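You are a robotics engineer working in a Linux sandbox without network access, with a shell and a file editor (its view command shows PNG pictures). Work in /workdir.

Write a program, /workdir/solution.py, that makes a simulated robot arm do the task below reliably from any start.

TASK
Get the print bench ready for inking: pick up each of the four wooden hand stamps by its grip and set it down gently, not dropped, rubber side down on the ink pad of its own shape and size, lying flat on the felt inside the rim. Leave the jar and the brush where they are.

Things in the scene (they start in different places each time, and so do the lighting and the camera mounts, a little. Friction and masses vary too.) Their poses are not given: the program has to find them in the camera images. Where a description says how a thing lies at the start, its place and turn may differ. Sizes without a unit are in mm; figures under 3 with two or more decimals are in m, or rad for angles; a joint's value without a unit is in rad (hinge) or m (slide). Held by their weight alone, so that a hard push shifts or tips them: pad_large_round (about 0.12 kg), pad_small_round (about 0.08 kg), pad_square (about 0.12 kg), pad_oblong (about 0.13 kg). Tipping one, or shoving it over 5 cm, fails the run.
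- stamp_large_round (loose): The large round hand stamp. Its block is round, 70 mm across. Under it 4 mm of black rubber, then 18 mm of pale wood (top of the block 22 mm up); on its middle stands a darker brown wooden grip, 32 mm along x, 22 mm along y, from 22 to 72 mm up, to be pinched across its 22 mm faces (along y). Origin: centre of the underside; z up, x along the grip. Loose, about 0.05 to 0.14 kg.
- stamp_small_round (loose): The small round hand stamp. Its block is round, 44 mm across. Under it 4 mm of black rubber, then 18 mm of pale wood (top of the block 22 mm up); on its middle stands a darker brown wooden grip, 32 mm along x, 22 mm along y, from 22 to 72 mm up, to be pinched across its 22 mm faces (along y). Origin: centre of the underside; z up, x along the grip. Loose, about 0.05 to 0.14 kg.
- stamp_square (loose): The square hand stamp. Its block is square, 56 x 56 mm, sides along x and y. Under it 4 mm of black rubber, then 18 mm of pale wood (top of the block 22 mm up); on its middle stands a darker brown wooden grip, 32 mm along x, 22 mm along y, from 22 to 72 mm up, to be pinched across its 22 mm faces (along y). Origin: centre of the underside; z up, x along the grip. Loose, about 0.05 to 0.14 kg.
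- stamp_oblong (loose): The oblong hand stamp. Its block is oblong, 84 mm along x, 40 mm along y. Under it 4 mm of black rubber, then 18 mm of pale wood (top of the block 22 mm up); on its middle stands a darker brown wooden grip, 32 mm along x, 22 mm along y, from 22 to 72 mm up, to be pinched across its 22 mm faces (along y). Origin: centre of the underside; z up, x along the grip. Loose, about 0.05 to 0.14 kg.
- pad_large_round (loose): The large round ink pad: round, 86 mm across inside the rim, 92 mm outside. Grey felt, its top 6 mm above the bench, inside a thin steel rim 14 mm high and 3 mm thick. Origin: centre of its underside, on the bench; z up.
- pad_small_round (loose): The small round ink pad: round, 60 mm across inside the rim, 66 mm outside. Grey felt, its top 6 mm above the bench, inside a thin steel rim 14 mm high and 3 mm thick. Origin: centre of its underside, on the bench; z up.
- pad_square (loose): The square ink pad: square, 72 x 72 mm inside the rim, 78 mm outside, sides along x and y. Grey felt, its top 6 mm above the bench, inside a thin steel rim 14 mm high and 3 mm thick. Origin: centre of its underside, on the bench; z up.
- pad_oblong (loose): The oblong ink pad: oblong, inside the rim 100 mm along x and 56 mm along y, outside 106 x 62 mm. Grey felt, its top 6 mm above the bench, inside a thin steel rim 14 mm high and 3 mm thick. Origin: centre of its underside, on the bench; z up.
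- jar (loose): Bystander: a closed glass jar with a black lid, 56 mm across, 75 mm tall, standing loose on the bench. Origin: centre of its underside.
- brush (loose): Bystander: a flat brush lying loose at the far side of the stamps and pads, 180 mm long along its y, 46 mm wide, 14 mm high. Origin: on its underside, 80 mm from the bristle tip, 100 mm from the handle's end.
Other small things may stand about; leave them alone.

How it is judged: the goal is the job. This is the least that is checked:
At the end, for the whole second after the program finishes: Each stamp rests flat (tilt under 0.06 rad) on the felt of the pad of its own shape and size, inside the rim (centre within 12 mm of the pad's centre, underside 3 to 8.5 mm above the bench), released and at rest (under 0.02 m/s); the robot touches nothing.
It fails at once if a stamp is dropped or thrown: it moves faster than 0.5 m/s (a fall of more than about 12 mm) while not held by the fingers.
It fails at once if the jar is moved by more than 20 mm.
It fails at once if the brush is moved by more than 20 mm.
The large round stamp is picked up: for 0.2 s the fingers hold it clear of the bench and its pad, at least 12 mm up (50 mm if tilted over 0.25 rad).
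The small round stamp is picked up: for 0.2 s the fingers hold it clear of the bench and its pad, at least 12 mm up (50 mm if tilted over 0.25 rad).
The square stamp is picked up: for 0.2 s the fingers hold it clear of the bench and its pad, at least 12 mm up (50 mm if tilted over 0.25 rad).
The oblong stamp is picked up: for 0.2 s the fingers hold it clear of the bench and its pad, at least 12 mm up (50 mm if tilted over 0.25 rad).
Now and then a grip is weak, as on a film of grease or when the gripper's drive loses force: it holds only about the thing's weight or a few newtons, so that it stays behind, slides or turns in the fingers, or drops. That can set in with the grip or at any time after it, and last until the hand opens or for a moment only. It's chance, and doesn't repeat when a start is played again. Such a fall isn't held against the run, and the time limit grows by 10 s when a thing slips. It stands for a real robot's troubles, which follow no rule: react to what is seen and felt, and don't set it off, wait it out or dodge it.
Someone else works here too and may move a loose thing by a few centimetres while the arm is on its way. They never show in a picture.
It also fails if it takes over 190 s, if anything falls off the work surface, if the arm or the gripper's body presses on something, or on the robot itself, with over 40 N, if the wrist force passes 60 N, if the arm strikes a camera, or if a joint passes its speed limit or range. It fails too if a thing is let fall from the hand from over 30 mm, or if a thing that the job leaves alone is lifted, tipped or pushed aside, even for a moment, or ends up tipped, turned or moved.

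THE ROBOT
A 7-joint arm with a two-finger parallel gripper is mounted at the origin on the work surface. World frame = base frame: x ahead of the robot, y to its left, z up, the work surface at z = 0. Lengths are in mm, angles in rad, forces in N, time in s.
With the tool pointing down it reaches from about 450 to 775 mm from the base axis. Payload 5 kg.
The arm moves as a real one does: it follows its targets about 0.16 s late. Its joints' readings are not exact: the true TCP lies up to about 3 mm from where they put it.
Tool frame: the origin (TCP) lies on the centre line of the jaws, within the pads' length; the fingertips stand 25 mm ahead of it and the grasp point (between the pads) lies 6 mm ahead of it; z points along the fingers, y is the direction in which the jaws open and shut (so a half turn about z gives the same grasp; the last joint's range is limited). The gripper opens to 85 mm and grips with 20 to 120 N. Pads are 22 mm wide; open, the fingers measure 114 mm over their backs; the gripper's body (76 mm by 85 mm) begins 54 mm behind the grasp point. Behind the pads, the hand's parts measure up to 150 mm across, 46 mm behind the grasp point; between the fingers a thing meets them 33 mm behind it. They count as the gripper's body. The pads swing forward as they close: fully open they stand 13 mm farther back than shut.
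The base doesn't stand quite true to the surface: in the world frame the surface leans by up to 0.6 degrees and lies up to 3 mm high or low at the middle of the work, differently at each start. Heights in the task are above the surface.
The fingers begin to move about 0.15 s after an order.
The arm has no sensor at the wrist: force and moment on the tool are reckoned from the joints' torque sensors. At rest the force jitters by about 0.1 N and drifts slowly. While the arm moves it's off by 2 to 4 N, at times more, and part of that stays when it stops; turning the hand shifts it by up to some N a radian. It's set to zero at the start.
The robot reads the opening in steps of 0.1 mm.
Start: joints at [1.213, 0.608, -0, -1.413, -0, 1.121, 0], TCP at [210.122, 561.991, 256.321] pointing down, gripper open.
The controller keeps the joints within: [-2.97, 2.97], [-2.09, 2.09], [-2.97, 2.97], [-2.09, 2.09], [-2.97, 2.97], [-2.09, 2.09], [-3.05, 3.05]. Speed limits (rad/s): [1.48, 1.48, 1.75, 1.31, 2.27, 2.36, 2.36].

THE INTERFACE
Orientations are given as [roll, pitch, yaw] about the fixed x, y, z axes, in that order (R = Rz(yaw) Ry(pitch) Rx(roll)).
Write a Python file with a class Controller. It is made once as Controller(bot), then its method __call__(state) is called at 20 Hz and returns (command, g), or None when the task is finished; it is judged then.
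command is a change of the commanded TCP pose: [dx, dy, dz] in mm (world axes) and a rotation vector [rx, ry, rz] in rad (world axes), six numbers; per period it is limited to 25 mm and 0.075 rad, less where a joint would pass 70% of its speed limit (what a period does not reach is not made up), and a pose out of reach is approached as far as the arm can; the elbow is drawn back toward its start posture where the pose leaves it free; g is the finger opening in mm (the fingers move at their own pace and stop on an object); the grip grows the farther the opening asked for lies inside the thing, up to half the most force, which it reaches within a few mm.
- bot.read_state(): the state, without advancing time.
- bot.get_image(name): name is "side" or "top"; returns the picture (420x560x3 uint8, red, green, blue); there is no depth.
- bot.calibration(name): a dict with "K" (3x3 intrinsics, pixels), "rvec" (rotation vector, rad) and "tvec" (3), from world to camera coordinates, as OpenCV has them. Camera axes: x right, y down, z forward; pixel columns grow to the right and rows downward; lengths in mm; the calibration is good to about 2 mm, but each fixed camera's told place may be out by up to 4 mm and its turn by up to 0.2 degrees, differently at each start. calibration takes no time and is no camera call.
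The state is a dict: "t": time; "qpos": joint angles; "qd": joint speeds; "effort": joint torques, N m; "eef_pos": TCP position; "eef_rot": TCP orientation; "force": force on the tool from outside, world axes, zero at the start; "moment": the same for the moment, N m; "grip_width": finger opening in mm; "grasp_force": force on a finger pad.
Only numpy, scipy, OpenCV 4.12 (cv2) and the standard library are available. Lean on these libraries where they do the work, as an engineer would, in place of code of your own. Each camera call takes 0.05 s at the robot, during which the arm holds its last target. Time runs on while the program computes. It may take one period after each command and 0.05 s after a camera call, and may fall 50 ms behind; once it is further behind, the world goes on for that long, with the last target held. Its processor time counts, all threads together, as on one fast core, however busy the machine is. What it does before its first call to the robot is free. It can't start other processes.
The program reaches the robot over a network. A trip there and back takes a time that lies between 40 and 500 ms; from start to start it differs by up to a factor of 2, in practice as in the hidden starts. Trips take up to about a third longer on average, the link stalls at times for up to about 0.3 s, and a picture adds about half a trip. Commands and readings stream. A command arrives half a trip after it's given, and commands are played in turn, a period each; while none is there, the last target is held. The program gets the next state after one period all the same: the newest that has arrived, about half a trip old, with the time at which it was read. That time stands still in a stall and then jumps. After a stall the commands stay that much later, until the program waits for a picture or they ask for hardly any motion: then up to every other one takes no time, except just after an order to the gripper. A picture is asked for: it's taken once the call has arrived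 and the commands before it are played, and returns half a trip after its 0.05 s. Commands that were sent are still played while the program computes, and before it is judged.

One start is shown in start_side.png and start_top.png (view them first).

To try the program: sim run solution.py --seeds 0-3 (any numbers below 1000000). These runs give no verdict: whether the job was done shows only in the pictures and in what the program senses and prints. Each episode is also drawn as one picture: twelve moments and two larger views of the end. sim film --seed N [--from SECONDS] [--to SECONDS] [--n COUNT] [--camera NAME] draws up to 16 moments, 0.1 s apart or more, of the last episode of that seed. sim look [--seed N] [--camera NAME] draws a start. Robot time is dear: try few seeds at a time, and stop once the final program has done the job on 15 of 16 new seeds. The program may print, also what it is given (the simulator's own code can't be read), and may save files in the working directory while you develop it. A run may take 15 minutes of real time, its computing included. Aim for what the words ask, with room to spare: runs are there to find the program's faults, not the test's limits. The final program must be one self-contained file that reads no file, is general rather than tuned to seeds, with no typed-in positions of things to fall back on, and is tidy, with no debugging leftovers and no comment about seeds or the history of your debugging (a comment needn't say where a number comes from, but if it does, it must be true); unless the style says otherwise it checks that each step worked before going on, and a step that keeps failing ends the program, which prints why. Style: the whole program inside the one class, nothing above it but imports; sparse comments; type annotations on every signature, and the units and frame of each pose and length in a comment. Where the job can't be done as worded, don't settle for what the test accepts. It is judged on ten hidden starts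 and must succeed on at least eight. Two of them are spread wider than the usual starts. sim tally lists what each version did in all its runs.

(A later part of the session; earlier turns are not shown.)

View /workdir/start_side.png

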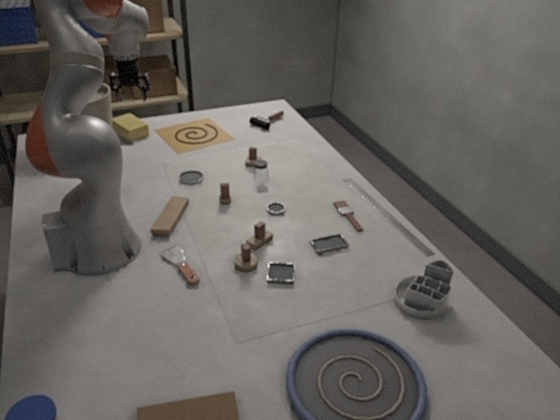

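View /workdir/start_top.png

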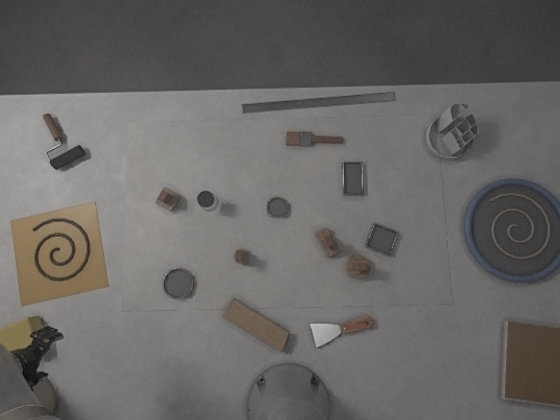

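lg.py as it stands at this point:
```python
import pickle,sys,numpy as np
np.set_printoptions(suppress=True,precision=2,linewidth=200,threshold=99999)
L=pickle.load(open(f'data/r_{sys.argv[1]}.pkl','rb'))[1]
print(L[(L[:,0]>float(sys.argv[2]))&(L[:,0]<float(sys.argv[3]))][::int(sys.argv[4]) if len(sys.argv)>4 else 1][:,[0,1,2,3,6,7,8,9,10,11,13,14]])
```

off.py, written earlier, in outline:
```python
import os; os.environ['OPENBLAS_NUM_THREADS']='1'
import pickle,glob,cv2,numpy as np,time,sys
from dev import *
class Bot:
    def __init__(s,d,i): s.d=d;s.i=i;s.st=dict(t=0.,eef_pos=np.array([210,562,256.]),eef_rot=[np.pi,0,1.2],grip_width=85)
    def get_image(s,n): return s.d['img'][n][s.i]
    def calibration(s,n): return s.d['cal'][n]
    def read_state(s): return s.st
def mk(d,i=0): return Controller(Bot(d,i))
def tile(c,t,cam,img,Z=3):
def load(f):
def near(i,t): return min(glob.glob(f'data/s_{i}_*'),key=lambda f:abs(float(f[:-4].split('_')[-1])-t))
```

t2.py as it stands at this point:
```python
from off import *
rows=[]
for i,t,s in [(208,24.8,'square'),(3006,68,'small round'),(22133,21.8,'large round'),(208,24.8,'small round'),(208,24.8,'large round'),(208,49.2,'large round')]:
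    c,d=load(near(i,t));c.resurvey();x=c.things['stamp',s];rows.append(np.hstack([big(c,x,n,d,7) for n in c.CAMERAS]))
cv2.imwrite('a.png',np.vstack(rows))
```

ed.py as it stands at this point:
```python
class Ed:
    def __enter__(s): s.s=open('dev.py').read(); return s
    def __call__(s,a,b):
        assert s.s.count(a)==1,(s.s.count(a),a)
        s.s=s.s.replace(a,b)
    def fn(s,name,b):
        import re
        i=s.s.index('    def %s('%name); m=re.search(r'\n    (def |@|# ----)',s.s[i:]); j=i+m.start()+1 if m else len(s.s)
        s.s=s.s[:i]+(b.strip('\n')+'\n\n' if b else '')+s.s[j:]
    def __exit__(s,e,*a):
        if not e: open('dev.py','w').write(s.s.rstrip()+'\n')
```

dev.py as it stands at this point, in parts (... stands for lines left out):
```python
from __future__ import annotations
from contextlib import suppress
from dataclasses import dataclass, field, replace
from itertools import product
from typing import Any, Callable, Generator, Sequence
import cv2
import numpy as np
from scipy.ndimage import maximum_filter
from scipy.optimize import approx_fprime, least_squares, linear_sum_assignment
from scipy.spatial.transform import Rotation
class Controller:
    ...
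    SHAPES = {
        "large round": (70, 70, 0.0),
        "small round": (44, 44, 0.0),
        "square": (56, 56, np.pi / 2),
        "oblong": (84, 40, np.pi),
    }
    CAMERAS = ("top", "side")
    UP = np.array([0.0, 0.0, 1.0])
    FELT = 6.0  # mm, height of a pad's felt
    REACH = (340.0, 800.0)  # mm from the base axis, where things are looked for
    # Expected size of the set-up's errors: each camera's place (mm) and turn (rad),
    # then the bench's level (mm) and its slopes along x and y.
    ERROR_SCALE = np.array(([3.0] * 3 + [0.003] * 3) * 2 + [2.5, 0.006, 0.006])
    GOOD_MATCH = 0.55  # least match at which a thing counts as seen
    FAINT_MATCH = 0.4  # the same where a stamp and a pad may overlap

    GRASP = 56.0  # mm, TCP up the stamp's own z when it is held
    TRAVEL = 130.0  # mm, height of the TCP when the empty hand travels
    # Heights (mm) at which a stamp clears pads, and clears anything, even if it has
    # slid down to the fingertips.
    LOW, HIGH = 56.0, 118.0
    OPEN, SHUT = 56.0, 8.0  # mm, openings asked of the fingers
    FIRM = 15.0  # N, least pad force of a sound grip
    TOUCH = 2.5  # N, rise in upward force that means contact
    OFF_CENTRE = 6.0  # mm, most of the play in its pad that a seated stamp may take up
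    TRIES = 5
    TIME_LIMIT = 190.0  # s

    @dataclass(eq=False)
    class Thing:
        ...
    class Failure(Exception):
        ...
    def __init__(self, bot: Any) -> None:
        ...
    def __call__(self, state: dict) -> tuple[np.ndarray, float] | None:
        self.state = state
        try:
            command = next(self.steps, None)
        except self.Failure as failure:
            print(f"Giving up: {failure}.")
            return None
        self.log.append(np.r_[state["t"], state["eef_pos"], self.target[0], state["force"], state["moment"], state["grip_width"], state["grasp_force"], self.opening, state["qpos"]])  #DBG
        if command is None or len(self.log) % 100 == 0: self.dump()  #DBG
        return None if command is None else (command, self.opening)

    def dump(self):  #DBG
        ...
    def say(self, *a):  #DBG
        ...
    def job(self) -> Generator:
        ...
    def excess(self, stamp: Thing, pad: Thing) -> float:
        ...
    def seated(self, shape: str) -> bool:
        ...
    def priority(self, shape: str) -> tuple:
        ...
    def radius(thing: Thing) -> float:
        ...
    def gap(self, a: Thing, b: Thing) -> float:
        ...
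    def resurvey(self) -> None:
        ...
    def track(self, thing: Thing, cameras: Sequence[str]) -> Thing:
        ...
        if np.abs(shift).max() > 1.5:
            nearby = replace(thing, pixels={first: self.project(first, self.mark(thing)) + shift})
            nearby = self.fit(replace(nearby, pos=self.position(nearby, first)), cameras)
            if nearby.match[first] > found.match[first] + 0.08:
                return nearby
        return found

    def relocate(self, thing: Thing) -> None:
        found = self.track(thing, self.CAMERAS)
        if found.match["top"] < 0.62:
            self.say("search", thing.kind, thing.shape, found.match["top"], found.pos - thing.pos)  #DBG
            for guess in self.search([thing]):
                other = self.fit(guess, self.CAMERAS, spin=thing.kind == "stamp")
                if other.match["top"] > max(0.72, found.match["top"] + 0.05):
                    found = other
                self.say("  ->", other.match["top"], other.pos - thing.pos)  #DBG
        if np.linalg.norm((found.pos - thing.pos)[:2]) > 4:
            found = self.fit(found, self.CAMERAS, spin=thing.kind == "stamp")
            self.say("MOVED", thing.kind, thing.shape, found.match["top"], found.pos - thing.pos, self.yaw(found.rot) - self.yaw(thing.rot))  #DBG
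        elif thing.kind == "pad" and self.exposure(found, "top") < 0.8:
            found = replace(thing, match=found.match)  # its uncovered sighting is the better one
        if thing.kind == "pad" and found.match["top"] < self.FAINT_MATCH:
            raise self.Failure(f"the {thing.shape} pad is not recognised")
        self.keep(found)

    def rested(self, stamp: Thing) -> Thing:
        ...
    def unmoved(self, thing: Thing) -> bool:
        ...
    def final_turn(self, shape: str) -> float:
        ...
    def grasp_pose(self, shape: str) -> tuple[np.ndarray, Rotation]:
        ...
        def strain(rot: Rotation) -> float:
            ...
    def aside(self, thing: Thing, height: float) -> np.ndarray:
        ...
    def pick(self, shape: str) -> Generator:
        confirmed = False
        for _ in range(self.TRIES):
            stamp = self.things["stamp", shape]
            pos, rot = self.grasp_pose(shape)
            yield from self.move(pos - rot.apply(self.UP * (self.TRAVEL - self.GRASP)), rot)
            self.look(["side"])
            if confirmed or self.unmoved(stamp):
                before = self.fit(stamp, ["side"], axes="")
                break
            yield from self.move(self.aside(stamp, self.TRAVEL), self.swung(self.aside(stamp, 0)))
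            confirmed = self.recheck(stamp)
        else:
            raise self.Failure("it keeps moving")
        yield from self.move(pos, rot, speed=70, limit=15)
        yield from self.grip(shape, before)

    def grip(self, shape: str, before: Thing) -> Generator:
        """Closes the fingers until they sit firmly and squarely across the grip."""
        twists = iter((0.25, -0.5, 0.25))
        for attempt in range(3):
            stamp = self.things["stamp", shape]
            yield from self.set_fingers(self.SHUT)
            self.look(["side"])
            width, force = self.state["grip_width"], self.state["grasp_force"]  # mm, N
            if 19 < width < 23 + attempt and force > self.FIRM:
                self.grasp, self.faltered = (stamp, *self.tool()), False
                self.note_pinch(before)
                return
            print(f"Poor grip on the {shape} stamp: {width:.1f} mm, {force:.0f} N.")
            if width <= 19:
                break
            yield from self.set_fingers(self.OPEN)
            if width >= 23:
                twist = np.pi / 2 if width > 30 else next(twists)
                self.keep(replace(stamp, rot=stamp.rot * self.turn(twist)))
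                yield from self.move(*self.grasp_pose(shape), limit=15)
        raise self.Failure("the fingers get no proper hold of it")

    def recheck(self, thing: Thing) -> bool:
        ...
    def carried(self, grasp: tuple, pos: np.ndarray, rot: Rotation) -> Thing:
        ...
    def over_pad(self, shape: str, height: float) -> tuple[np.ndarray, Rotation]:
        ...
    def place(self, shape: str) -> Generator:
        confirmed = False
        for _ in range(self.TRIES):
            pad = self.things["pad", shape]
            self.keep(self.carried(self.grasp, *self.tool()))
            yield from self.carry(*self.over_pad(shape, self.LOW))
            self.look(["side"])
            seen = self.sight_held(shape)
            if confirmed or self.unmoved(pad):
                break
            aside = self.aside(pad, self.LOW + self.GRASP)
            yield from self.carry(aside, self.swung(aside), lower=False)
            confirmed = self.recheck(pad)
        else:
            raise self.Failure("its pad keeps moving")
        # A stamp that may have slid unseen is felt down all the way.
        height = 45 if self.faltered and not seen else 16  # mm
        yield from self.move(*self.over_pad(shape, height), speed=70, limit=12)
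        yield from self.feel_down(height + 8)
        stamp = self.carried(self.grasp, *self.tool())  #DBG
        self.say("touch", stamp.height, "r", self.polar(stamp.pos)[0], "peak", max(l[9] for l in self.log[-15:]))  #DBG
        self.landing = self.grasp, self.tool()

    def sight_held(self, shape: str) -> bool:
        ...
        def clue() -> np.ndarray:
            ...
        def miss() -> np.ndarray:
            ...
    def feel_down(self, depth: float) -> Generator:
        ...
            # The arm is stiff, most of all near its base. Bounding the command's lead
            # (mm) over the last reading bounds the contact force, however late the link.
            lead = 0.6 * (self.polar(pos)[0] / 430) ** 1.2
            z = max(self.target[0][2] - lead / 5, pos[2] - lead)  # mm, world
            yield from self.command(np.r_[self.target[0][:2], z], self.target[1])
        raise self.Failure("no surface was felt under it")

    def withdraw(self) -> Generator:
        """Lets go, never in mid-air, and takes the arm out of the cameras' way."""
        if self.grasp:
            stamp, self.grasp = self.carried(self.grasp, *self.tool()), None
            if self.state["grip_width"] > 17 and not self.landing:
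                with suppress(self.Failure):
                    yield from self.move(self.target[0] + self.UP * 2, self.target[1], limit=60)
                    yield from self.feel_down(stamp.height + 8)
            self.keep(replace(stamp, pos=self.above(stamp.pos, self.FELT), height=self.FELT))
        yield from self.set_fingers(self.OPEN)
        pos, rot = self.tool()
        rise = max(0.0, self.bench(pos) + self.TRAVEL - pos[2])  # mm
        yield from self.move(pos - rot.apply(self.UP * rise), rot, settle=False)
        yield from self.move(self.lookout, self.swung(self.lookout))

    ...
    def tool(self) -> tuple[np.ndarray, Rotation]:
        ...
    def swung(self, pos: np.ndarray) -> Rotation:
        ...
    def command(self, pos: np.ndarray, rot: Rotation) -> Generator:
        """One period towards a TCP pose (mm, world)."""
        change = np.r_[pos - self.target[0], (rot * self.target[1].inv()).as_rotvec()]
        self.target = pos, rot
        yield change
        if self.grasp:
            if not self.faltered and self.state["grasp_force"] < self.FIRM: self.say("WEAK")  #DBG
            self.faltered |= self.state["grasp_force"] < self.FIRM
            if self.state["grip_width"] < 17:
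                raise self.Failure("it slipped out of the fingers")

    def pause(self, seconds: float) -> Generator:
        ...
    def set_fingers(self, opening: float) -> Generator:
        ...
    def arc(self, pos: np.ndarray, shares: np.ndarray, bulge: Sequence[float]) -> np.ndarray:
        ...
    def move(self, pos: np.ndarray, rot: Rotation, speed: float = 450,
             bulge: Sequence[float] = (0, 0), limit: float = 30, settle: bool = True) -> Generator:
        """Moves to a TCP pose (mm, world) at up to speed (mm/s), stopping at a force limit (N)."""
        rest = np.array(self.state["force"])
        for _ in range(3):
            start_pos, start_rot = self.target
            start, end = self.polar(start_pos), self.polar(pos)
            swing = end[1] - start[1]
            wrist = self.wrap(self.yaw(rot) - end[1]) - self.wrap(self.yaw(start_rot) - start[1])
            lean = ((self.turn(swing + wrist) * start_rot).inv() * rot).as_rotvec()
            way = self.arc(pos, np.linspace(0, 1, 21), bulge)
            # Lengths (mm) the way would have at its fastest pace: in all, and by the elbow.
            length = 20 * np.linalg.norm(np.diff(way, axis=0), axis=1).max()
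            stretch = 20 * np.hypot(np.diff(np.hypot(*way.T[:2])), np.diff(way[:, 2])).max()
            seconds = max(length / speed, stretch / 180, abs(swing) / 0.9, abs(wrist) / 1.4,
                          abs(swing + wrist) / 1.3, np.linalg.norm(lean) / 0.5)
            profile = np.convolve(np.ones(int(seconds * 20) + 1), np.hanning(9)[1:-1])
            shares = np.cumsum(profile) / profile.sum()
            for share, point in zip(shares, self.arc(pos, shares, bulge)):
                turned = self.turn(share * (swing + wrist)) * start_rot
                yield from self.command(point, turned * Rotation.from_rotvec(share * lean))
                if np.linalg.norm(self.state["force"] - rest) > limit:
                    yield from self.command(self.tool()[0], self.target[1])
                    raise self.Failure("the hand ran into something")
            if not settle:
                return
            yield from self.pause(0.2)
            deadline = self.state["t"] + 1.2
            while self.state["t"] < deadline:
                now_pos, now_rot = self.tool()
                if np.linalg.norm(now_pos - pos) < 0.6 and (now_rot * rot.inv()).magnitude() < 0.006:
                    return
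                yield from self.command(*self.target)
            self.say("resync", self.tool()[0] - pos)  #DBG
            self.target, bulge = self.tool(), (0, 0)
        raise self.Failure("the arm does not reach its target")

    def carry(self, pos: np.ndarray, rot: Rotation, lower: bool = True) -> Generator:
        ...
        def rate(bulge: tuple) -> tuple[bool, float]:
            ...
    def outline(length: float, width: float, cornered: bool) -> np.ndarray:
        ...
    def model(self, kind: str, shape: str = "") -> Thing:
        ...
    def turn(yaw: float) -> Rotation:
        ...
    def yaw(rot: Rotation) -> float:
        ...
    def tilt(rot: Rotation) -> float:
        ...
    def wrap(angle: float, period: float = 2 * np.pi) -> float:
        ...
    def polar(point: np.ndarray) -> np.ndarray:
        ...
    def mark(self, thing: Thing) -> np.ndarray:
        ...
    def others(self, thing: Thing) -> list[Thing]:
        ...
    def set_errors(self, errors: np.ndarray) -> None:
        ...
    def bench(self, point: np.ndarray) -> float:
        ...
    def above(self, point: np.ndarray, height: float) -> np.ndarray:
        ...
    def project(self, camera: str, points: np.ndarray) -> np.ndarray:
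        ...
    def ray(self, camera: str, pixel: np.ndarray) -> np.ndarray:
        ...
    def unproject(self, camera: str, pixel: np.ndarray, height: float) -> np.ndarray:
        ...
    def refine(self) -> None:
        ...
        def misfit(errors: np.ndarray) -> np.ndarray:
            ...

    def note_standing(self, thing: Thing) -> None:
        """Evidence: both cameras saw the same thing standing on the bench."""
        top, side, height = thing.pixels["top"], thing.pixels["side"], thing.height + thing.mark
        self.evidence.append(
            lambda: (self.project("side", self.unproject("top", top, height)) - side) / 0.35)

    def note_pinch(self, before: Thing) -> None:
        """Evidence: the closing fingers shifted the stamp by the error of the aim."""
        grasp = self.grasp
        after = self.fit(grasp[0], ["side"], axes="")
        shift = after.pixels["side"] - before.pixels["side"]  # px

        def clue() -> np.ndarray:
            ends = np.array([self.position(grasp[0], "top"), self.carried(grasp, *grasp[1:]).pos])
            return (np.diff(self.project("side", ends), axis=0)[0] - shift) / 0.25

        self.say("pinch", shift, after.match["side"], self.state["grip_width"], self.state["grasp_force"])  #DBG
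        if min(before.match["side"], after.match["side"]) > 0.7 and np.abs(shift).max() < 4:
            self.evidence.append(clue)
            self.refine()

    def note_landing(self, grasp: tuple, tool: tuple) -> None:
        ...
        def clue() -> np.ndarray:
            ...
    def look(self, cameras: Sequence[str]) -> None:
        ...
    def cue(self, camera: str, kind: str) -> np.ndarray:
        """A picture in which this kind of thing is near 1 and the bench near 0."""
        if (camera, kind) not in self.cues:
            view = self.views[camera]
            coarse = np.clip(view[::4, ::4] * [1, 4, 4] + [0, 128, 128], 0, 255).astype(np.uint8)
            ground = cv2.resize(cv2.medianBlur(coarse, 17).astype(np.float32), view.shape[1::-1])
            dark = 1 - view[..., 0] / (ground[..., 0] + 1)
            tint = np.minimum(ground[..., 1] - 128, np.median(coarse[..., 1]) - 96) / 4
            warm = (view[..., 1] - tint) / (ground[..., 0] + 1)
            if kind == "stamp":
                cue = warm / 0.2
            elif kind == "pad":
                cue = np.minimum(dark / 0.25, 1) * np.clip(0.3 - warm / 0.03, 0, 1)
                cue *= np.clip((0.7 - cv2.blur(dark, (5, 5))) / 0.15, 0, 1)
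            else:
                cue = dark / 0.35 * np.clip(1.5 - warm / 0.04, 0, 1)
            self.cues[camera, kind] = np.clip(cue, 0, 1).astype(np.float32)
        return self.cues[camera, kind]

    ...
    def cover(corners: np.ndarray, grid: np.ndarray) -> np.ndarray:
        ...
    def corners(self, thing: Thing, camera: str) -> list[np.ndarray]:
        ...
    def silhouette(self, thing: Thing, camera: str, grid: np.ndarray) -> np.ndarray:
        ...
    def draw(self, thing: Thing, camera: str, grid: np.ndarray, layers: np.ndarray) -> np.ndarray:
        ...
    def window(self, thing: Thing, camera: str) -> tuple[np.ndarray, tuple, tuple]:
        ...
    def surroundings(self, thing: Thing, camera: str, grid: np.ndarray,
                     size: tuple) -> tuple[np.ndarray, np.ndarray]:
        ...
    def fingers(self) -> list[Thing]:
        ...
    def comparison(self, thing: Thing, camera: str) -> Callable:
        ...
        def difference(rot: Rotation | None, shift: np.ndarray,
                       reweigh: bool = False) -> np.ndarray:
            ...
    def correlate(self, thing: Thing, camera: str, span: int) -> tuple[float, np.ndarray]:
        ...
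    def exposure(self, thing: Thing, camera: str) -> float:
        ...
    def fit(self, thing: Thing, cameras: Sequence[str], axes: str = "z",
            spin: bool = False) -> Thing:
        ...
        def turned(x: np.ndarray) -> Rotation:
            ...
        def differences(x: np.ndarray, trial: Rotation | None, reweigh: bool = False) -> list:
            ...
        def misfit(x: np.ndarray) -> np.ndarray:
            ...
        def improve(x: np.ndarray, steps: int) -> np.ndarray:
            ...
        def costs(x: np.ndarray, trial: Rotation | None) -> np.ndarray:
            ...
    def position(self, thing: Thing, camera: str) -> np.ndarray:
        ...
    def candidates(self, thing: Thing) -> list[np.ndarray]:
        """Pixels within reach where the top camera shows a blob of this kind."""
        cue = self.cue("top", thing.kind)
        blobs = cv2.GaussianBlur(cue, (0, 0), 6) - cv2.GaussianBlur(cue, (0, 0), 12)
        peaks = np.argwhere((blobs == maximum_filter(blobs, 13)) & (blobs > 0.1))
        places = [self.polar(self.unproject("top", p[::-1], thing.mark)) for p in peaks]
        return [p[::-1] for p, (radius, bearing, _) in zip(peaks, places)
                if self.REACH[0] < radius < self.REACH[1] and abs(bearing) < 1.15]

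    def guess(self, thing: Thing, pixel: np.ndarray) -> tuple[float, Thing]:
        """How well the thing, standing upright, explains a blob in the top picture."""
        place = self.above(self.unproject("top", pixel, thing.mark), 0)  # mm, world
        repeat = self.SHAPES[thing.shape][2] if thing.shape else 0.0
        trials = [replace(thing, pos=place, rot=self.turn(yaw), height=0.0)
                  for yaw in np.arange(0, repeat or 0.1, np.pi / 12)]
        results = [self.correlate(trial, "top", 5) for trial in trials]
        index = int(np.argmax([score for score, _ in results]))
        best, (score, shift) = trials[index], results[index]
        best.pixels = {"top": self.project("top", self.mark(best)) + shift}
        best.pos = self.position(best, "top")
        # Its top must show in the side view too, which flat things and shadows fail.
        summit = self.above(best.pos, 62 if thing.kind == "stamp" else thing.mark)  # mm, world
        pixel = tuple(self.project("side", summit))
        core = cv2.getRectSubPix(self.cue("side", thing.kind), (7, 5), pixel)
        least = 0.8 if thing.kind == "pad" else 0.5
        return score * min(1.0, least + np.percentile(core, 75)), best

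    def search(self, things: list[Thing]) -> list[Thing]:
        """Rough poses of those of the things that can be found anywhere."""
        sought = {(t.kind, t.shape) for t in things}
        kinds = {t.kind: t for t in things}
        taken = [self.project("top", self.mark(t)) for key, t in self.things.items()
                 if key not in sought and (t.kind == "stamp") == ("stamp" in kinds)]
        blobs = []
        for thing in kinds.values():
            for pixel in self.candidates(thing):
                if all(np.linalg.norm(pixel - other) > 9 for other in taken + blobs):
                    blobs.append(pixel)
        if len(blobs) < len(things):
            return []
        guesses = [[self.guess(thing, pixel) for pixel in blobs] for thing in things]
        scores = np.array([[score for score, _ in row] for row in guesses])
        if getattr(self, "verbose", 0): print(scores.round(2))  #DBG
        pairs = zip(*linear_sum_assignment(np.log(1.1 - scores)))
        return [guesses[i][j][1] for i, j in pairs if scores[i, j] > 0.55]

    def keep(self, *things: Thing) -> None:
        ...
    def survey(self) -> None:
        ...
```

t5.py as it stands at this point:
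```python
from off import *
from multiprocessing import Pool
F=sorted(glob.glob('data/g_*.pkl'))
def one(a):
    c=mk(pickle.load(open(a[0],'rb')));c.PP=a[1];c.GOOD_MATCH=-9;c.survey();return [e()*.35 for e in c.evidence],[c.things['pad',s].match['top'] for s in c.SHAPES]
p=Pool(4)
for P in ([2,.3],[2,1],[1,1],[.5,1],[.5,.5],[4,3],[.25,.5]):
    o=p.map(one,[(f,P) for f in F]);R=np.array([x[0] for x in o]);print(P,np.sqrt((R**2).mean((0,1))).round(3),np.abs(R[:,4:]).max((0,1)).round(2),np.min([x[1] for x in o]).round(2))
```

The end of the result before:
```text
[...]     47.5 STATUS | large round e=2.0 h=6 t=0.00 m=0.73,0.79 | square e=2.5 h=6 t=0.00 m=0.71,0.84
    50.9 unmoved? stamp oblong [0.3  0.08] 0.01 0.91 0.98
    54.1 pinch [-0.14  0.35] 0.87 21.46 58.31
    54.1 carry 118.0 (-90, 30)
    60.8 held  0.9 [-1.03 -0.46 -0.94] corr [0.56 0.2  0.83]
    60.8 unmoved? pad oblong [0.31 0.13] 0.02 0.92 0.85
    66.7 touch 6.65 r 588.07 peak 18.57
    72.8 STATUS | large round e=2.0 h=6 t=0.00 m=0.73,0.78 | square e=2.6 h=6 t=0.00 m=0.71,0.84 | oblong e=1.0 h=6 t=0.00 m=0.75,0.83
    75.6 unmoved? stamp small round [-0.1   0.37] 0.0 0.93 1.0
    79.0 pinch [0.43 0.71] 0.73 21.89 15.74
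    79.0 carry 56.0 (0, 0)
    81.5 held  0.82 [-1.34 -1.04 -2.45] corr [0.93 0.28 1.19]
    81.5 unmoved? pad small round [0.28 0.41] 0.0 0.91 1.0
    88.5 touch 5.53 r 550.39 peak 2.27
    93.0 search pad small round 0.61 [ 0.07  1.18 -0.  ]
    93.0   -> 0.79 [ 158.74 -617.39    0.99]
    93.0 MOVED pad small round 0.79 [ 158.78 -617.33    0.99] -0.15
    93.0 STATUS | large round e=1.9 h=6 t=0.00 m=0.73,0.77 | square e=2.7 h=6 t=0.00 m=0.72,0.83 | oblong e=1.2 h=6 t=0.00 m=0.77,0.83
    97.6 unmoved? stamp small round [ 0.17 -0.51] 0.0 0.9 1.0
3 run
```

```bash
cd /workdir; python3 lg.py 3006 98.8 101; python3 lg.py 3006 87.5 89.5 2; cat > t2.py <<'E'
from off import *
rows=[]
c,d=load(near(3006,93));p=c.things['pad','small round'];print(c.things['jar',''].pos);c.resurvey()
for x in (c.things['stamp','small round'],c.things['pad','small round']):print(x.pos,x.height,x.rot.as_euler('xyz'));rows.append(np.hstack([big(c,x,n,d,7) for n in c.CAMERAS]))
cv2.imwrite('a.png',np.vstack(rows))
E
python3 t2.py; sim film --seed 4 --from 98.5 --to 100 --n 6 --camera side
```

View /workdir/a.png

```text
[]
[[ 87.55 476.35 275.83  60.66  59.85   1.42   0.52  -0.65   0.05  -0.24  21.89  15.66]
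 [ 87.66 476.35 275.83  60.41  59.6    1.57   0.36  -0.73   0.05  -0.23  21.89  15.66]
 [ 87.75 476.35 275.83  60.2   59.39   2.05   0.64  -0.44   0.09  -0.33  21.89  15.66]
 [ 87.86 476.35 275.83  59.97  59.16   2.34   0.44  -0.37   0.05  -0.37  21.89  15.66]
 [ 87.95 476.36 275.83  59.78  58.98   2.13  -0.08   1.9   -0.03  -0.3   21.89  15.92]
 [ 88.06 476.35 275.84  59.56  58.75   1.93  -0.23   1.88  -0.07  -0.26  21.89  15.92]
 [ 88.16 476.35 275.85  59.34  59.44   1.83   0.16   2.15  -0.02  -0.26  21.89  15.93]
 [ 88.26 476.35 275.85  59.14  59.44   1.96   0.25   2.15   0.    -0.3   21.89  15.92]
 [ 88.35 476.35 275.86  58.95  59.44   2.2    0.12   2.27  -0.    -0.3   21.89  15.93]
 [ 88.46 476.33 275.83  59.02  59.44   2.48   0.49  -0.26   0.04  -0.4   21.89  15.68]
 [ 88.55 476.35 275.84  59.27  59.44   2.58   0.55   0.06   0.06  -0.43  21.89  15.67]
 [ 88.65 476.35 275.84  59.38  59.44   2.37   0.45  -0.06   0.04  -0.4   21.89  15.67]
 [ 88.75 476.35 275.83  59.41  59.44   2.46   0.6   -0.21   0.05  -0.4   21.89  15.67]
 [ 88.85 476.35 275.83  59.42  59.44   2.57   0.53  -0.16   0.07  -0.42  21.31  62.34]
 [ 88.95 476.35 275.83  59.42  59.44   2.61   0.57   0.52   0.05  -0.41  22.75   0.  ]
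 [ 89.05 476.36 275.84  59.44  59.44   2.62   0.33   0.63   0.03  -0.41  25.63   0.  ]
 [ 89.15 476.37 275.84  59.44  59.44   2.52   0.29   0.55   0.01  -0.42  28.66   0.  ]
 [ 89.26 476.37 275.84  59.44  59.44   2.54   0.31   0.61   0.01  -0.41  31.82   0.  ]
 [ 89.36 476.37 275.84  59.44  59.44   2.49   0.3    0.64   0.02  -0.4   34.85   0.  ]
 [ 89.45 476.37 275.84  59.44  59.44   2.42   0.31   0.67   0.02  -0.4   43.34   0.  ]]
[ 573.96 -335.28   -1.56]
0.0 search pad small round 0.61 [ 0.07  1.18 -0.  ]
0.0   -> 0.79 [ 158.74 -617.39    0.99]
0.0 MOVED pad small round 0.79 [ 158.78 -617.33    0.99] -0.15
[476.35 278.1   -2.56] 0.0 [0.   0.   1.71]
[ 634.86 -342.12   -1.56] 0.0 [ 0.    0.   -0.21]
picture: /workdir/pics/part_0_4.png
```

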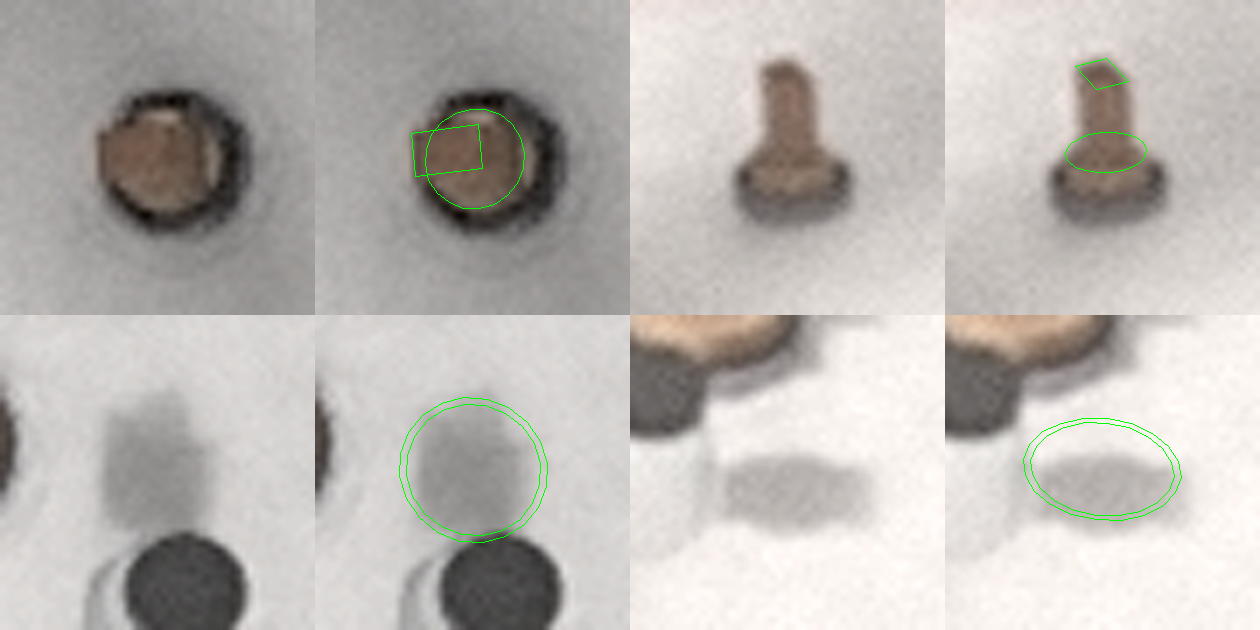

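```bash
cd /workdir; python3 - <<'E'
from ed import Ed
with Ed() as r:
    r("GRASP = 56.0","GRASP = 61.0")
    r("FIRM = 15.0","FIRM = 35.0")
    r('''warm = (view[..., 1] - tint) /''','''warm = (view[..., 1] - tint * (1 - dark)) /''')
    r("np.clip(0.3 - warm / 0.03, 0, 1)","np.clip(0.3 - warm / 0.02, 0, 1)")
    r('''        least = 0.8 if thing.kind == "pad" else 0.5
        return score * min(1.0, least + np.percentile(core, 75)), best
''','''        score *= min(1.0, (0.9 if thing.kind == "pad" else 0.5) + np.percentile(core, 75))
        core = cv2.getRectSubPix(self.cue("top", thing.kind), (9, 9), tuple(best.pixels["top"]))
        return score * min(1.0, 0.4 + core.mean()), best
''')
    r('''        # Its top must show in the side view too, which flat things and shadows fail.
''','''        # Look-alikes show only faintly, or not at the right height in the side view.
''')
    i=r.s.index("    def relocate"); j=r.s.index("        if np.linalg.norm((found.pos - thing.pos)[:2]) > 4")
    r.s=r.s[:i]+'''    def relocate(self, thing: Thing) -> None:
        found = self.track(thing, self.CAMERAS)
        overlapped = any(self.gap(found, other) < -30 for other in self.others(thing))
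        if found.match["top"] < (self.FAINT_MATCH if overlapped else 0.75):
            self.say("search", thing.kind, thing.shape, found.match["top"], found.pos - thing.pos)  #DBG
            for guess in self.search([thing], near=thing.pos if thing.kind == "pad" else None):
                other = self.fit(guess, self.CAMERAS, spin=thing.kind == "stamp")
                if other.match["top"] > max(self.GOOD_MATCH, found.match["top"] + 0.1):
                    found = other
                self.say("  ->", other.match["top"], other.pos - thing.pos)  #DBG
'''+r.s[j:]
    r('thing.kind == "pad" and self.exposure(found, "top") < 0.8','thing.kind == "pad" and overlapped')
    r('''things: list[Thing]) -> list[Thing]:
        """Rough poses of those of the things that can be found anywhere."""''','''things: list[Thing], near: np.ndarray | None = None) -> list[Thing]:
        """Rough poses of those things that are found, anywhere or near a point (mm, world)."""''')
    r('''        if len(blobs) < len(things):
''','''        if near is not None:
            blobs = [p for p in blobs if np.linalg.norm(self.unproject("top", p, 0) - near) < 100]
        if not blobs:
''')
    r('''                before = self.fit(stamp, ["side"], axes="")
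''','')
    r("self.grip(shape, before)","self.grip(shape)")
    r("def grip(self, shape: str, before: Thing)","def grip(self, shape: str)")
    r('''        twists = iter((0.25, -0.5, 0.25))
''','''        untouched, twists = self.views, iter((0.25, -0.5, 0.25))
''')
    r('''                self.note_pinch(before)
''','''                self.note_pinch(untouched)
''')
    r("def note_pinch(self, before: Thing)","def note_pinch(self, untouched: dict)")
    r('''        after = self.fit(grasp[0], ["side"], axes="")
''','''        after = self.fit(grasp[0], ["side"], axes="")
        self.views = untouched  # fitted only now, so that the same pixels are left out of both
        before = self.fit(grasp[0], ["side"], axes="")
''')
    r('''        height = 45 if self.faltered and not seen else 16  # mm
''','''        height = (21 if seen else 45) if self.faltered else 17  # mm
''')
    i=r.s.index("    def withdraw"); j=r.s.index("        yield from self.set_fingers(self.OPEN)\n        pos, rot")
    r.s=r.s[:i]+'''    def put_back(self) -> Generator:
        _, pos, rot = self.grasp
        depth = 40 if self.faltered else 8  # mm
        yield from self.carry(pos + self.UP * self.LOW, rot)
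        yield from self.move(pos + self.UP * depth, rot, speed=70, limit=12)
        yield from self.feel_down(depth + 8)

    def withdraw(self) -> Generator:
        """Puts back a stamp that has not landed, lets go and leaves the cameras' view."""
        if self.grasp:
            if not self.landing and self.state["grip_width"] > self.EMPTY:
                with suppress(self.Failure):
                    yield from self.put_back()
            stamp, self.grasp = self.carried(self.grasp, *self.tool()), None
            if self.state["grip_width"] > self.EMPTY and stamp.height > 45:
                raise self.Failure(f"the {stamp.shape} stamp cannot be set down")
            self.keep(replace(stamp, pos=self.above(stamp.pos, self.FELT), height=self.FELT))
'''+r.s[j:]
    r('["grip_width"] < 17','["grip_width"] < self.EMPTY')
    r("if 19 < width","if self.EMPTY < width"); r("width <= 19","width <= self.EMPTY")
    r("    FIRM =","    EMPTY = 18.0  # mm, opening under which no grip is between the fingers\n    FIRM =")
    r('''                if np.linalg.norm(self.state["force"] - rest) > limit:
''','''                force = self.state["force"]
                if min(np.linalg.norm(force - rest), np.linalg.norm(force)) > limit:
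''')
    r('if getattr(self, "verbose", 0): print(scores.round(2))','self.sc = getattr(self, "sc", []) + [scores]')
    r("len(self.log) % 100 == 0","len(self.log) % 100 == 0 or np.linalg.norm(state['force']) > 25")
E
cat > t6.py <<'E'
from off import *
for f in sorted(glob.glob('data/g_*.pkl')+glob.glob('data/s_*_000.*')):
    c=mk(pickle.load(open(f,'rb')));c.survey();o=[]
    for S in c.sc:
        I,J=linear_sum_assignment(np.log(1.1-S));free=np.delete(S,J,1);o+=[S[I,J],(free.max(1) if free.size else 0*I)]
    print(f[5:12],*o)
E
python3 t6.py; python3 - <<'E'
from off import *
for i,t in((208,2.5),(22133,8.9)):
    c,d=load(near(i,4));L=pickle.load(open(f'data/r_{i}.pkl','rb'))[1]
    for dt in(-.6,-.3,0,.3):print(L[np.abs(L[:,0]-t-dt).argmin(),1:4]-c.things['stamp','large round'].pos)
E
```

```text
g_10927 [0.95 0.94 0.95 0.9  0.75] [0.67 0.64 0.73 0.89 0.56] [0.97 0.97 0.98 0.96] [0.58 0.53 0.59 0.59]
g_11310 [0.95 0.96 0.92 0.77 0.8 ] [0.69 0.67 0.73 0.74 0.38] [0.99 0.96 0.97 0.97] [0.53 0.52 0.58 0.57]
g_15270 [0.95 0.95 0.93 0.86 0.84] [0.64 0.65 0.68 0.77 0.51] [0.96 0.97 0.96 0.93] [0.56 0.52 0.59 0.58]
g_16202 [0.95 0.95 0.93 0.89 0.6 ] [0.3  0.4  0.35 0.4  0.37] [0.98 0.97 0.97 0.96] [0.57 0.52 0.58 0.57]
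g_1873. [0.93 0.92 0.89 0.89 0.8 ] [0.68 0.68 0.68 0.86 0.37] [0.97 0.93 0.95 0.96] [0.56 0.51 0.59 0.57]
g_208.p [0.96 0.97 0.96 0.93 0.81] [0.67 0.69 0.68 0.93 0.67] [0.95 0.94 0.97 0.98] [0.57 0.53 0.58 0.57]
g_22133 [0.94 0.96 0.92 0.9  0.83] [0.68 0.69 0.73 0.88 0.62] [0.98 0.96 0.98 0.97] [0.56 0.52 0.58 0.57]
g_22962 [0.95 0.95 0.9  0.86 0.82] [0.63 0.64 0.68 0.83 0.55] [0.96 0.97 0.95 0.96] [0.55 0.52 0.59 0.57]
g_23743 [0.97 0.97 0.96 0.88 0.72] [0.33 0.43 0.33 0.41 0.6 ] [0.98 0.95 0.97 0.95] [0.56 0.53 0.59 0.58]
g_2736. [0.86 0.94 0.92 0.94 0.77] [0.68 0.69 0.74 0.91 0.39] [0.98 0.97 0.96 0.97] [0.59 0.53 0.6  0.62]
g_3006. [0.97 0.85 0.94 0.88 0.76] [0.66 0.71 0.71 0.85 0.5 ] [0.99 0.98 0.98 0.99] [0.57 0.52 0.58 0.56]
g_3052. [0.94 0.94 0.9  0.81 0.78] [0.69 0.67 0.74 0.8  0.48] [0.98 0.96 0.97 0.97] [0.56 0.52 0.59 0.59]
g_32043 [0.93 0.94 0.94 0.94 0.85] [0.66 0.68 0.72 0.88 0.5 ] [0.98 0.98 0.97 0.98] [0.56 0.52 0.58 0.56]
g_34015 [0.94 0.93 0.9  0.86 0.76] [0.69 0.66 0.75 0.85 0.36] [0.98 0.97 0.97 0.96] [0.55 0.53 0.6  0.59]
g_6199. [0.97 0.97 0.91 0.94 0.86] [0.66 0.71 0.71 0.92 0.67] [0.98 0.92 0.98 0.96] [0.55 0.51 0.58 0.58]
g_6788. [0.95 0.97 0.95 0.92 0.77] [0.69 0.7  0.74 0.9  0.37] [0.97 0.95 0.98 0.98] [0.55 0.52 0.58 0.58]
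g_9143. [0.97 0.94 0.95 0.87 0.75] [0.67 0.71 0.71 0.84 0.36] [0.98 0.96 0.98 0.96] [0.55 0.51 0.58 0.58]
s_208_0 [0.96 0.97 0.96 0.93 0.81] [0.67 0.69 0.68 0.93 0.67] [0.95 0.94 0.97 0.98] [0.57 0.53 0.58 0.57]
s_22133 [0.94 0.96 0.92 0.9  0.83] [0.68 0.69 0.73 0.88 0.62] [0.98 0.96 0.98 0.97] [0.56 0.52 0.58 0.57]
s_3006_ [0.97 0.85 0.94 0.88 0.76] [0.66 0.71 0.71 0.85 0.5 ] [0.99 0.98 0.98 0.99] [0.57 0.52 0.58 0.56]
[-242.11  251.32  257.3 ]
[-197.97  231.75  248.67]
[-93.18 165.79 226.65]
[ -1.26  75.95 203.65]
[-94.16 249.09 111.76]
[-58.25 214.55 111.94]
[-21.65 176.34 112.11]
[ 14.38 136.95 112.28]
```

```bash
cd /workdir; python3 - <<'E'
from ed import Ed
with Ed() as r:
    r("(0, 0), 6) - cv2.GaussianBlur(cue, (0, 0), 12)","(0, 0), 7) - cv2.GaussianBlur(cue, (0, 0), 20)")
    r("other) > 9 for","other) > 12 for")
E
python3 t6.py
sed 's/        yield from self.move(\*self.over_pad(shape, height), speed=70, limit=12)/        p_, r_ = self.over_pad(shape, height + 4); self.inj = getattr(self, "inj", {"large round": [10, 8, 0], "small round": [-14, 6, 0], "oblong": [3, 14, 0]})\n        yield from self.move(p_ + self.inj.pop(shape, 0), r_, speed=70, limit=12)/' dev.py > inj.py; rm data/s_*; sim run inj.py --seeds 4 | cut -c1-190
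```

```text
g_10927 [0.95 0.94 0.95 0.9  0.69] [0.41 0.59 0.46 0.58 0.48] [0.97 0.97 0.98 0.96] [0.58 0.53 0.59 0.59]
g_11310 [0.95 0.96 0.92 0.9  0.83] [0.41 0.49 0.45 0.6  0.36] [0.99 0.96 0.97 0.97] [0.55 0.52 0.58 0.57]
g_15270 [0.95 0.95 0.93 0.87 0.84] [0.38 0.52 0.43 0.58 0.51] [0.96 0.97 0.96 0.93] [0.56 0.52 0.59 0.58]
g_16202 [0.95 0.95 0.93 0.93 0.6 ] [0.31 0.42 0.35 0.4  0.37] [0.98 0.97 0.97 0.96] [0.55 0.51 0.58 0.58]
g_1873. [0.93 0.92 0.89 0.89 0.8 ] [0.32 0.4  0.38 0.41 0.36] [0.97 0.93 0.95 0.96] [0.55 0.51 0.59 0.58]
g_208.p [0.96 0.97 0.96 0.93 0.73] [0.37 0.45 0.41 0.52 0.37] [0.95 0.94 0.97 0.98] [0.55 0.51 0.59 0.59]
g_22133 [0.94 0.96 0.92 0.93 0.83] [0.43 0.5  0.47 0.59 0.36] [0.98 0.96 0.98 0.97] [0.55 0.51 0.58 0.58]
g_22962 [0.95 0.95 0.9  0.89 0.82] [0.39 0.5  0.44 0.57 0.44] [0.96 0.97 0.95 0.96] [0.55 0.52 0.59 0.57]
g_23743 [0.97 0.97 0.96 0.96 0.72] [0.33 0.43 0.33 0.41 0.6 ] [0.98 0.95 0.97 0.95] [0.56 0.52 0.59 0.58]
g_2736. [0.86 0.94 0.92 0.95 0.77] [0.41 0.6  0.45 0.57 0.39] [0.98 0.97 0.96 0.97] [0.6  0.53 0.6  0.63]
g_3006. [0.97 0.85 0.94 0.92 0.76] [0.43 0.51 0.43 0.54 0.5 ] [0.99 0.98 0.98 0.99] [0.55 0.51 0.58 0.59]
g_3052. [0.94 0.94 0.9  0.9  0.78] [0.41 0.6  0.44 0.57 0.48] [0.98 0.96 0.97 0.97] [0.56 0.51 0.58 0.6 ]
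g_32043 [0.93 0.94 0.94 0.94 0.85] [0.38 0.58 0.43 0.55 0.37] [0.98 0.98 0.97 0.98] [0.56 0.52 0.58 0.58]
g_34015 [0.93 0.93 0.9  0.91 0.77] [0.33 0.42 0.4  0.47 0.31] [0.98 0.97 0.97 0.96] [0.57 0.53 0.59 0.59]
g_6199. [0.97 0.97 0.91 0.94 0.7 ] [0.33 0.42 0.38 0.5  0.67] [0.98 0.92 0.98 0.96] [0.55 0.5  0.59 0.58]
g_6788. [0.95 0.97 0.95 0.93 0.37] [0.39 0.56 0.44 0.53 0.36] [0.97 0.95 0.98 0.98] [0.55 0.52 0.58 0.58]
g_9143. [0.97 0.94 0.95 0.92 0.87] [0.43 0.57 0.47 0.56 0.36] [0.98 0.96 0.98 0.96] [0.55 0.51 0.58 0.58]
s_208_0 [0.96 0.97 0.96 0.93 0.73] [0.37 0.45 0.41 0.52 0.37] [0.95 0.94 0.97 0.98] [0.55 0.51 0.59 0.59]
s_22133 [0.94 0.96 0.92 0.93 0.83] [0.43 0.5  0.47 0.59 0.36] [0.98 0.96 0.98 0.97] [0.55 0.51 0.58 0.58]
s_3006_ [0.97 0.85 0.94 0.92 0.76] [0.43 0.51 0.43 0.54 0.5 ] [0.99 0.98 0.98 0.99] [0.55 0.51 0.58 0.59]
seed 4: ran (190.22 s, 9.52 s of it while the program computed)
  peaks (forces smoothed over 0.04 s; joint_speed as a share of its limit): {'wrist_N': 19.05, 'joint_speed': 0.5}
  printed:
    0.0 id 3006
    0.5 STATUS
    4.5 unmoved? stamp large round [-0.1   0.05] 0.0 0.93 1.0
    7.7 pinch [0.09 0.15] 0.88 21.31 58.41
    7.7 carry 56.0 (-30, 0)
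    11.1 held  0.91 [0.03 0.12 0.17] corr [-0.01  0.11 -0.14]
    11.1 unmoved? pad large round [ 0.64 -0.18] 0.0 0.91 0.51
    14.9 touch 14.61 r 690.9 peak 10.51
    20.7 STATUS | large round e=14.5 h=11 t=0.12 m=0.88,0.83
    23.4 unmoved? stamp square [-0.28  0.24] 0.06 0.94 1.0
    Poor grip on the square stamp: 21.9 mm, 6 N.
    31.4 pinch [-0.02  0.01] 0.88 21.46 58.21
    31.4 carry 118.0 (-30, 0)
    36.9 held  0.9 [-0.77  0.43  0.23] corr [ 0.41 -0.31  0.05]
    36.9 unmoved? pad square [-0.06 -0.04] 0.02 0.92 0.87
    47.0 touch 6.7 r 505.47 peak 19.98
    52.3 STATUS | large round e=14.6 h=11 t=0.12 m=0.88,0.84 | square e=1.6 h=6 t=0.00 m=0.71,0.84
    55.7 unmoved? stamp oblong [0.38 0.13] 0.0 0.91 0.98
    58.9 pinch [-0.16  0.62] 0.87 21.46 58.32
    58.9 carry 118.0 (-90, 30)
    65.6 held  0.91 [-1.05 -0.54 -1.04] corr [0.57 0.24 0.9 ]
    65.6 unmoved? pad oblong [ 0.33 -0.04] 0.02 0.92 0.85
    69.9 touch 15.36 r 582.54 peak 16.53
    75.9 MOVED stamp oblong 0.74 [ 0.07 -5.02 -0.  ] -0.0
    75.9 STATUS | large round e=14.5 h=12 t=0.12 m=0.88,0.84 | square e=1.5 h=6 t=0.00 m=0.72,0.84 | oblong e=15.0 h=12 t=0.28 m=0.84,0.79
    79.2 unmoved? stamp small round [-0.07  0.4 ] 0.0 0.93 1.0
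    82.4 pinch [ 0.17 -0.12] 0.77 21.31 58.44
    82.4 carry 56.0 (0, 0)
    84.9 held  0.85 [-0.91 -1.18 -2.51] corr [0.68 0.34 1.21]
    84.9 unmoved? pad small round [0.22 0.35] 0.0 0.91 1.0
    90.4 touch 13.84 r 540.81 peak 12.48
    94.7 MOVED stamp small round 0.69 [ 7.16 -1.12 -0.02] -4.71
    94.7 STATUS | large round e=14.6 h=13 t=0.13 m=0.87,0.84 | small round e=16.3 h=10 t=0.26 m=0.74,0.58 | square e=1.7 h=6 t=0.00 m=0.71,0.83 | oblong e=15.5 h=12 t=0.27 m=0.84,0.83
    99.5 unmoved? stamp large round [0.21 0.39] 0.0 0.93 0.94
    102.7 pinch [-0.56  0.04] 0.71 21.31 58.51
    102.7 carry 56.0 (0, 0)
    104.7 held  0.91 [-0.58 -1.3  -1.96] corr [0.4  0.93 0.7 ]
    104.7 unmoved? pad large round [ 0.33 -0.67] 0.0 0.91 0.5
    110.7 touch 8.92 r 687.96 peak 12.15
    116.7 STATUS | large round e=0.8 h=6 t=0.00 m=0.71,0.79 | small round e=16.5 h=11 t=0.27 m=0.75,0.64 | square e=1.6 h=6 t=0.00 m=0.71,0.85 | oblong e=16.2 h=13 t=0.28 m=0.84,0.83
    120.5 unmoved? stamp small round [0.63 0.04] 0.0 0.92 1.0
    Poor grip on the small round stamp: 36.4 mm, 59 N.
    Poor grip on the small round stamp: 31.4 mm, 57 N.
    Poor grip on the small round stamp: 36.3 mm, 59 N.
    The small round stamp needs another try: the fingers get no proper hold of it.
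    140.1 STATUS | large round e=0.8 h=6 t=0.00 m=0.72,0.78 | small round e=16.8 h=10 t=0.30 m=0.80,0.64 | square e=1.5 h=6 t=0.00 m=0.73,0.85 | oblong e=15.8 h=13 t=0.27 m=0.84,0.82
    143.1 unmoved? stamp small round [ 0.12 -0.16] 0.0 0.91 1.0
    146.2 pinch [-0.04 -0.43] 0.58 21.31 58.52
    146.2 carry 56.0 (0, 0)
    148.8 held  0.84 [-0.45 -0.85 -1.71] corr [0.28 0.45 0.76]
    148.8 unmoved? pad small round [-0.06  0.31] 0.0 0.91 1.0
    158.2 touch 4.77 r 549.98 peak 12.16
    162.5 STATUS | large round e=0.9 h=6 t=0.00 m=0.71,0.78 | small round e=4.0 h=6 t=0.00 m=0.66,0.61 | square e=1.5 h=6 t=0.00 m=0.70,0.84 | oblong e=15.3 h=12 t=0.27 m=0.84,0.83
    167.2 unmoved? stamp oblong [ 0.   -0.13] 0.04 0.93 0.87
    Poor grip on the oblong stamp: 21.9 mm, 4 N.
    175.1 pinch [0.24 0.1 ] 0.84 21.31 58.46
    175.1 carry 56.0 (0, 0)
    177.3 held  0.91 [-0.98 -0.21 -0.65] corr [0.53 0.13 0.21]
    177.3 unmoved? pad oblong [ 0.33 -0.1 ] 0.02 0.92 0.86
    182.3 touch 13.37 r 588.69 peak 11.05
    188.3 STATUS | large round e=0.8 h=6 t=0.00 m=0.70,0.77 | small round e=3.6 h=6 t=0.00 m=0.71,0.60 | square e=1.7 h=6 t=0.00 m=0.73,0.85 | oblong e=1.4 h=6 t=0.00 m=0.75,0.83
    All four stamps are seen seated on their pads.
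seed 4 drawn, picture: /workdir/pics/film_34_4.png
1 run
```

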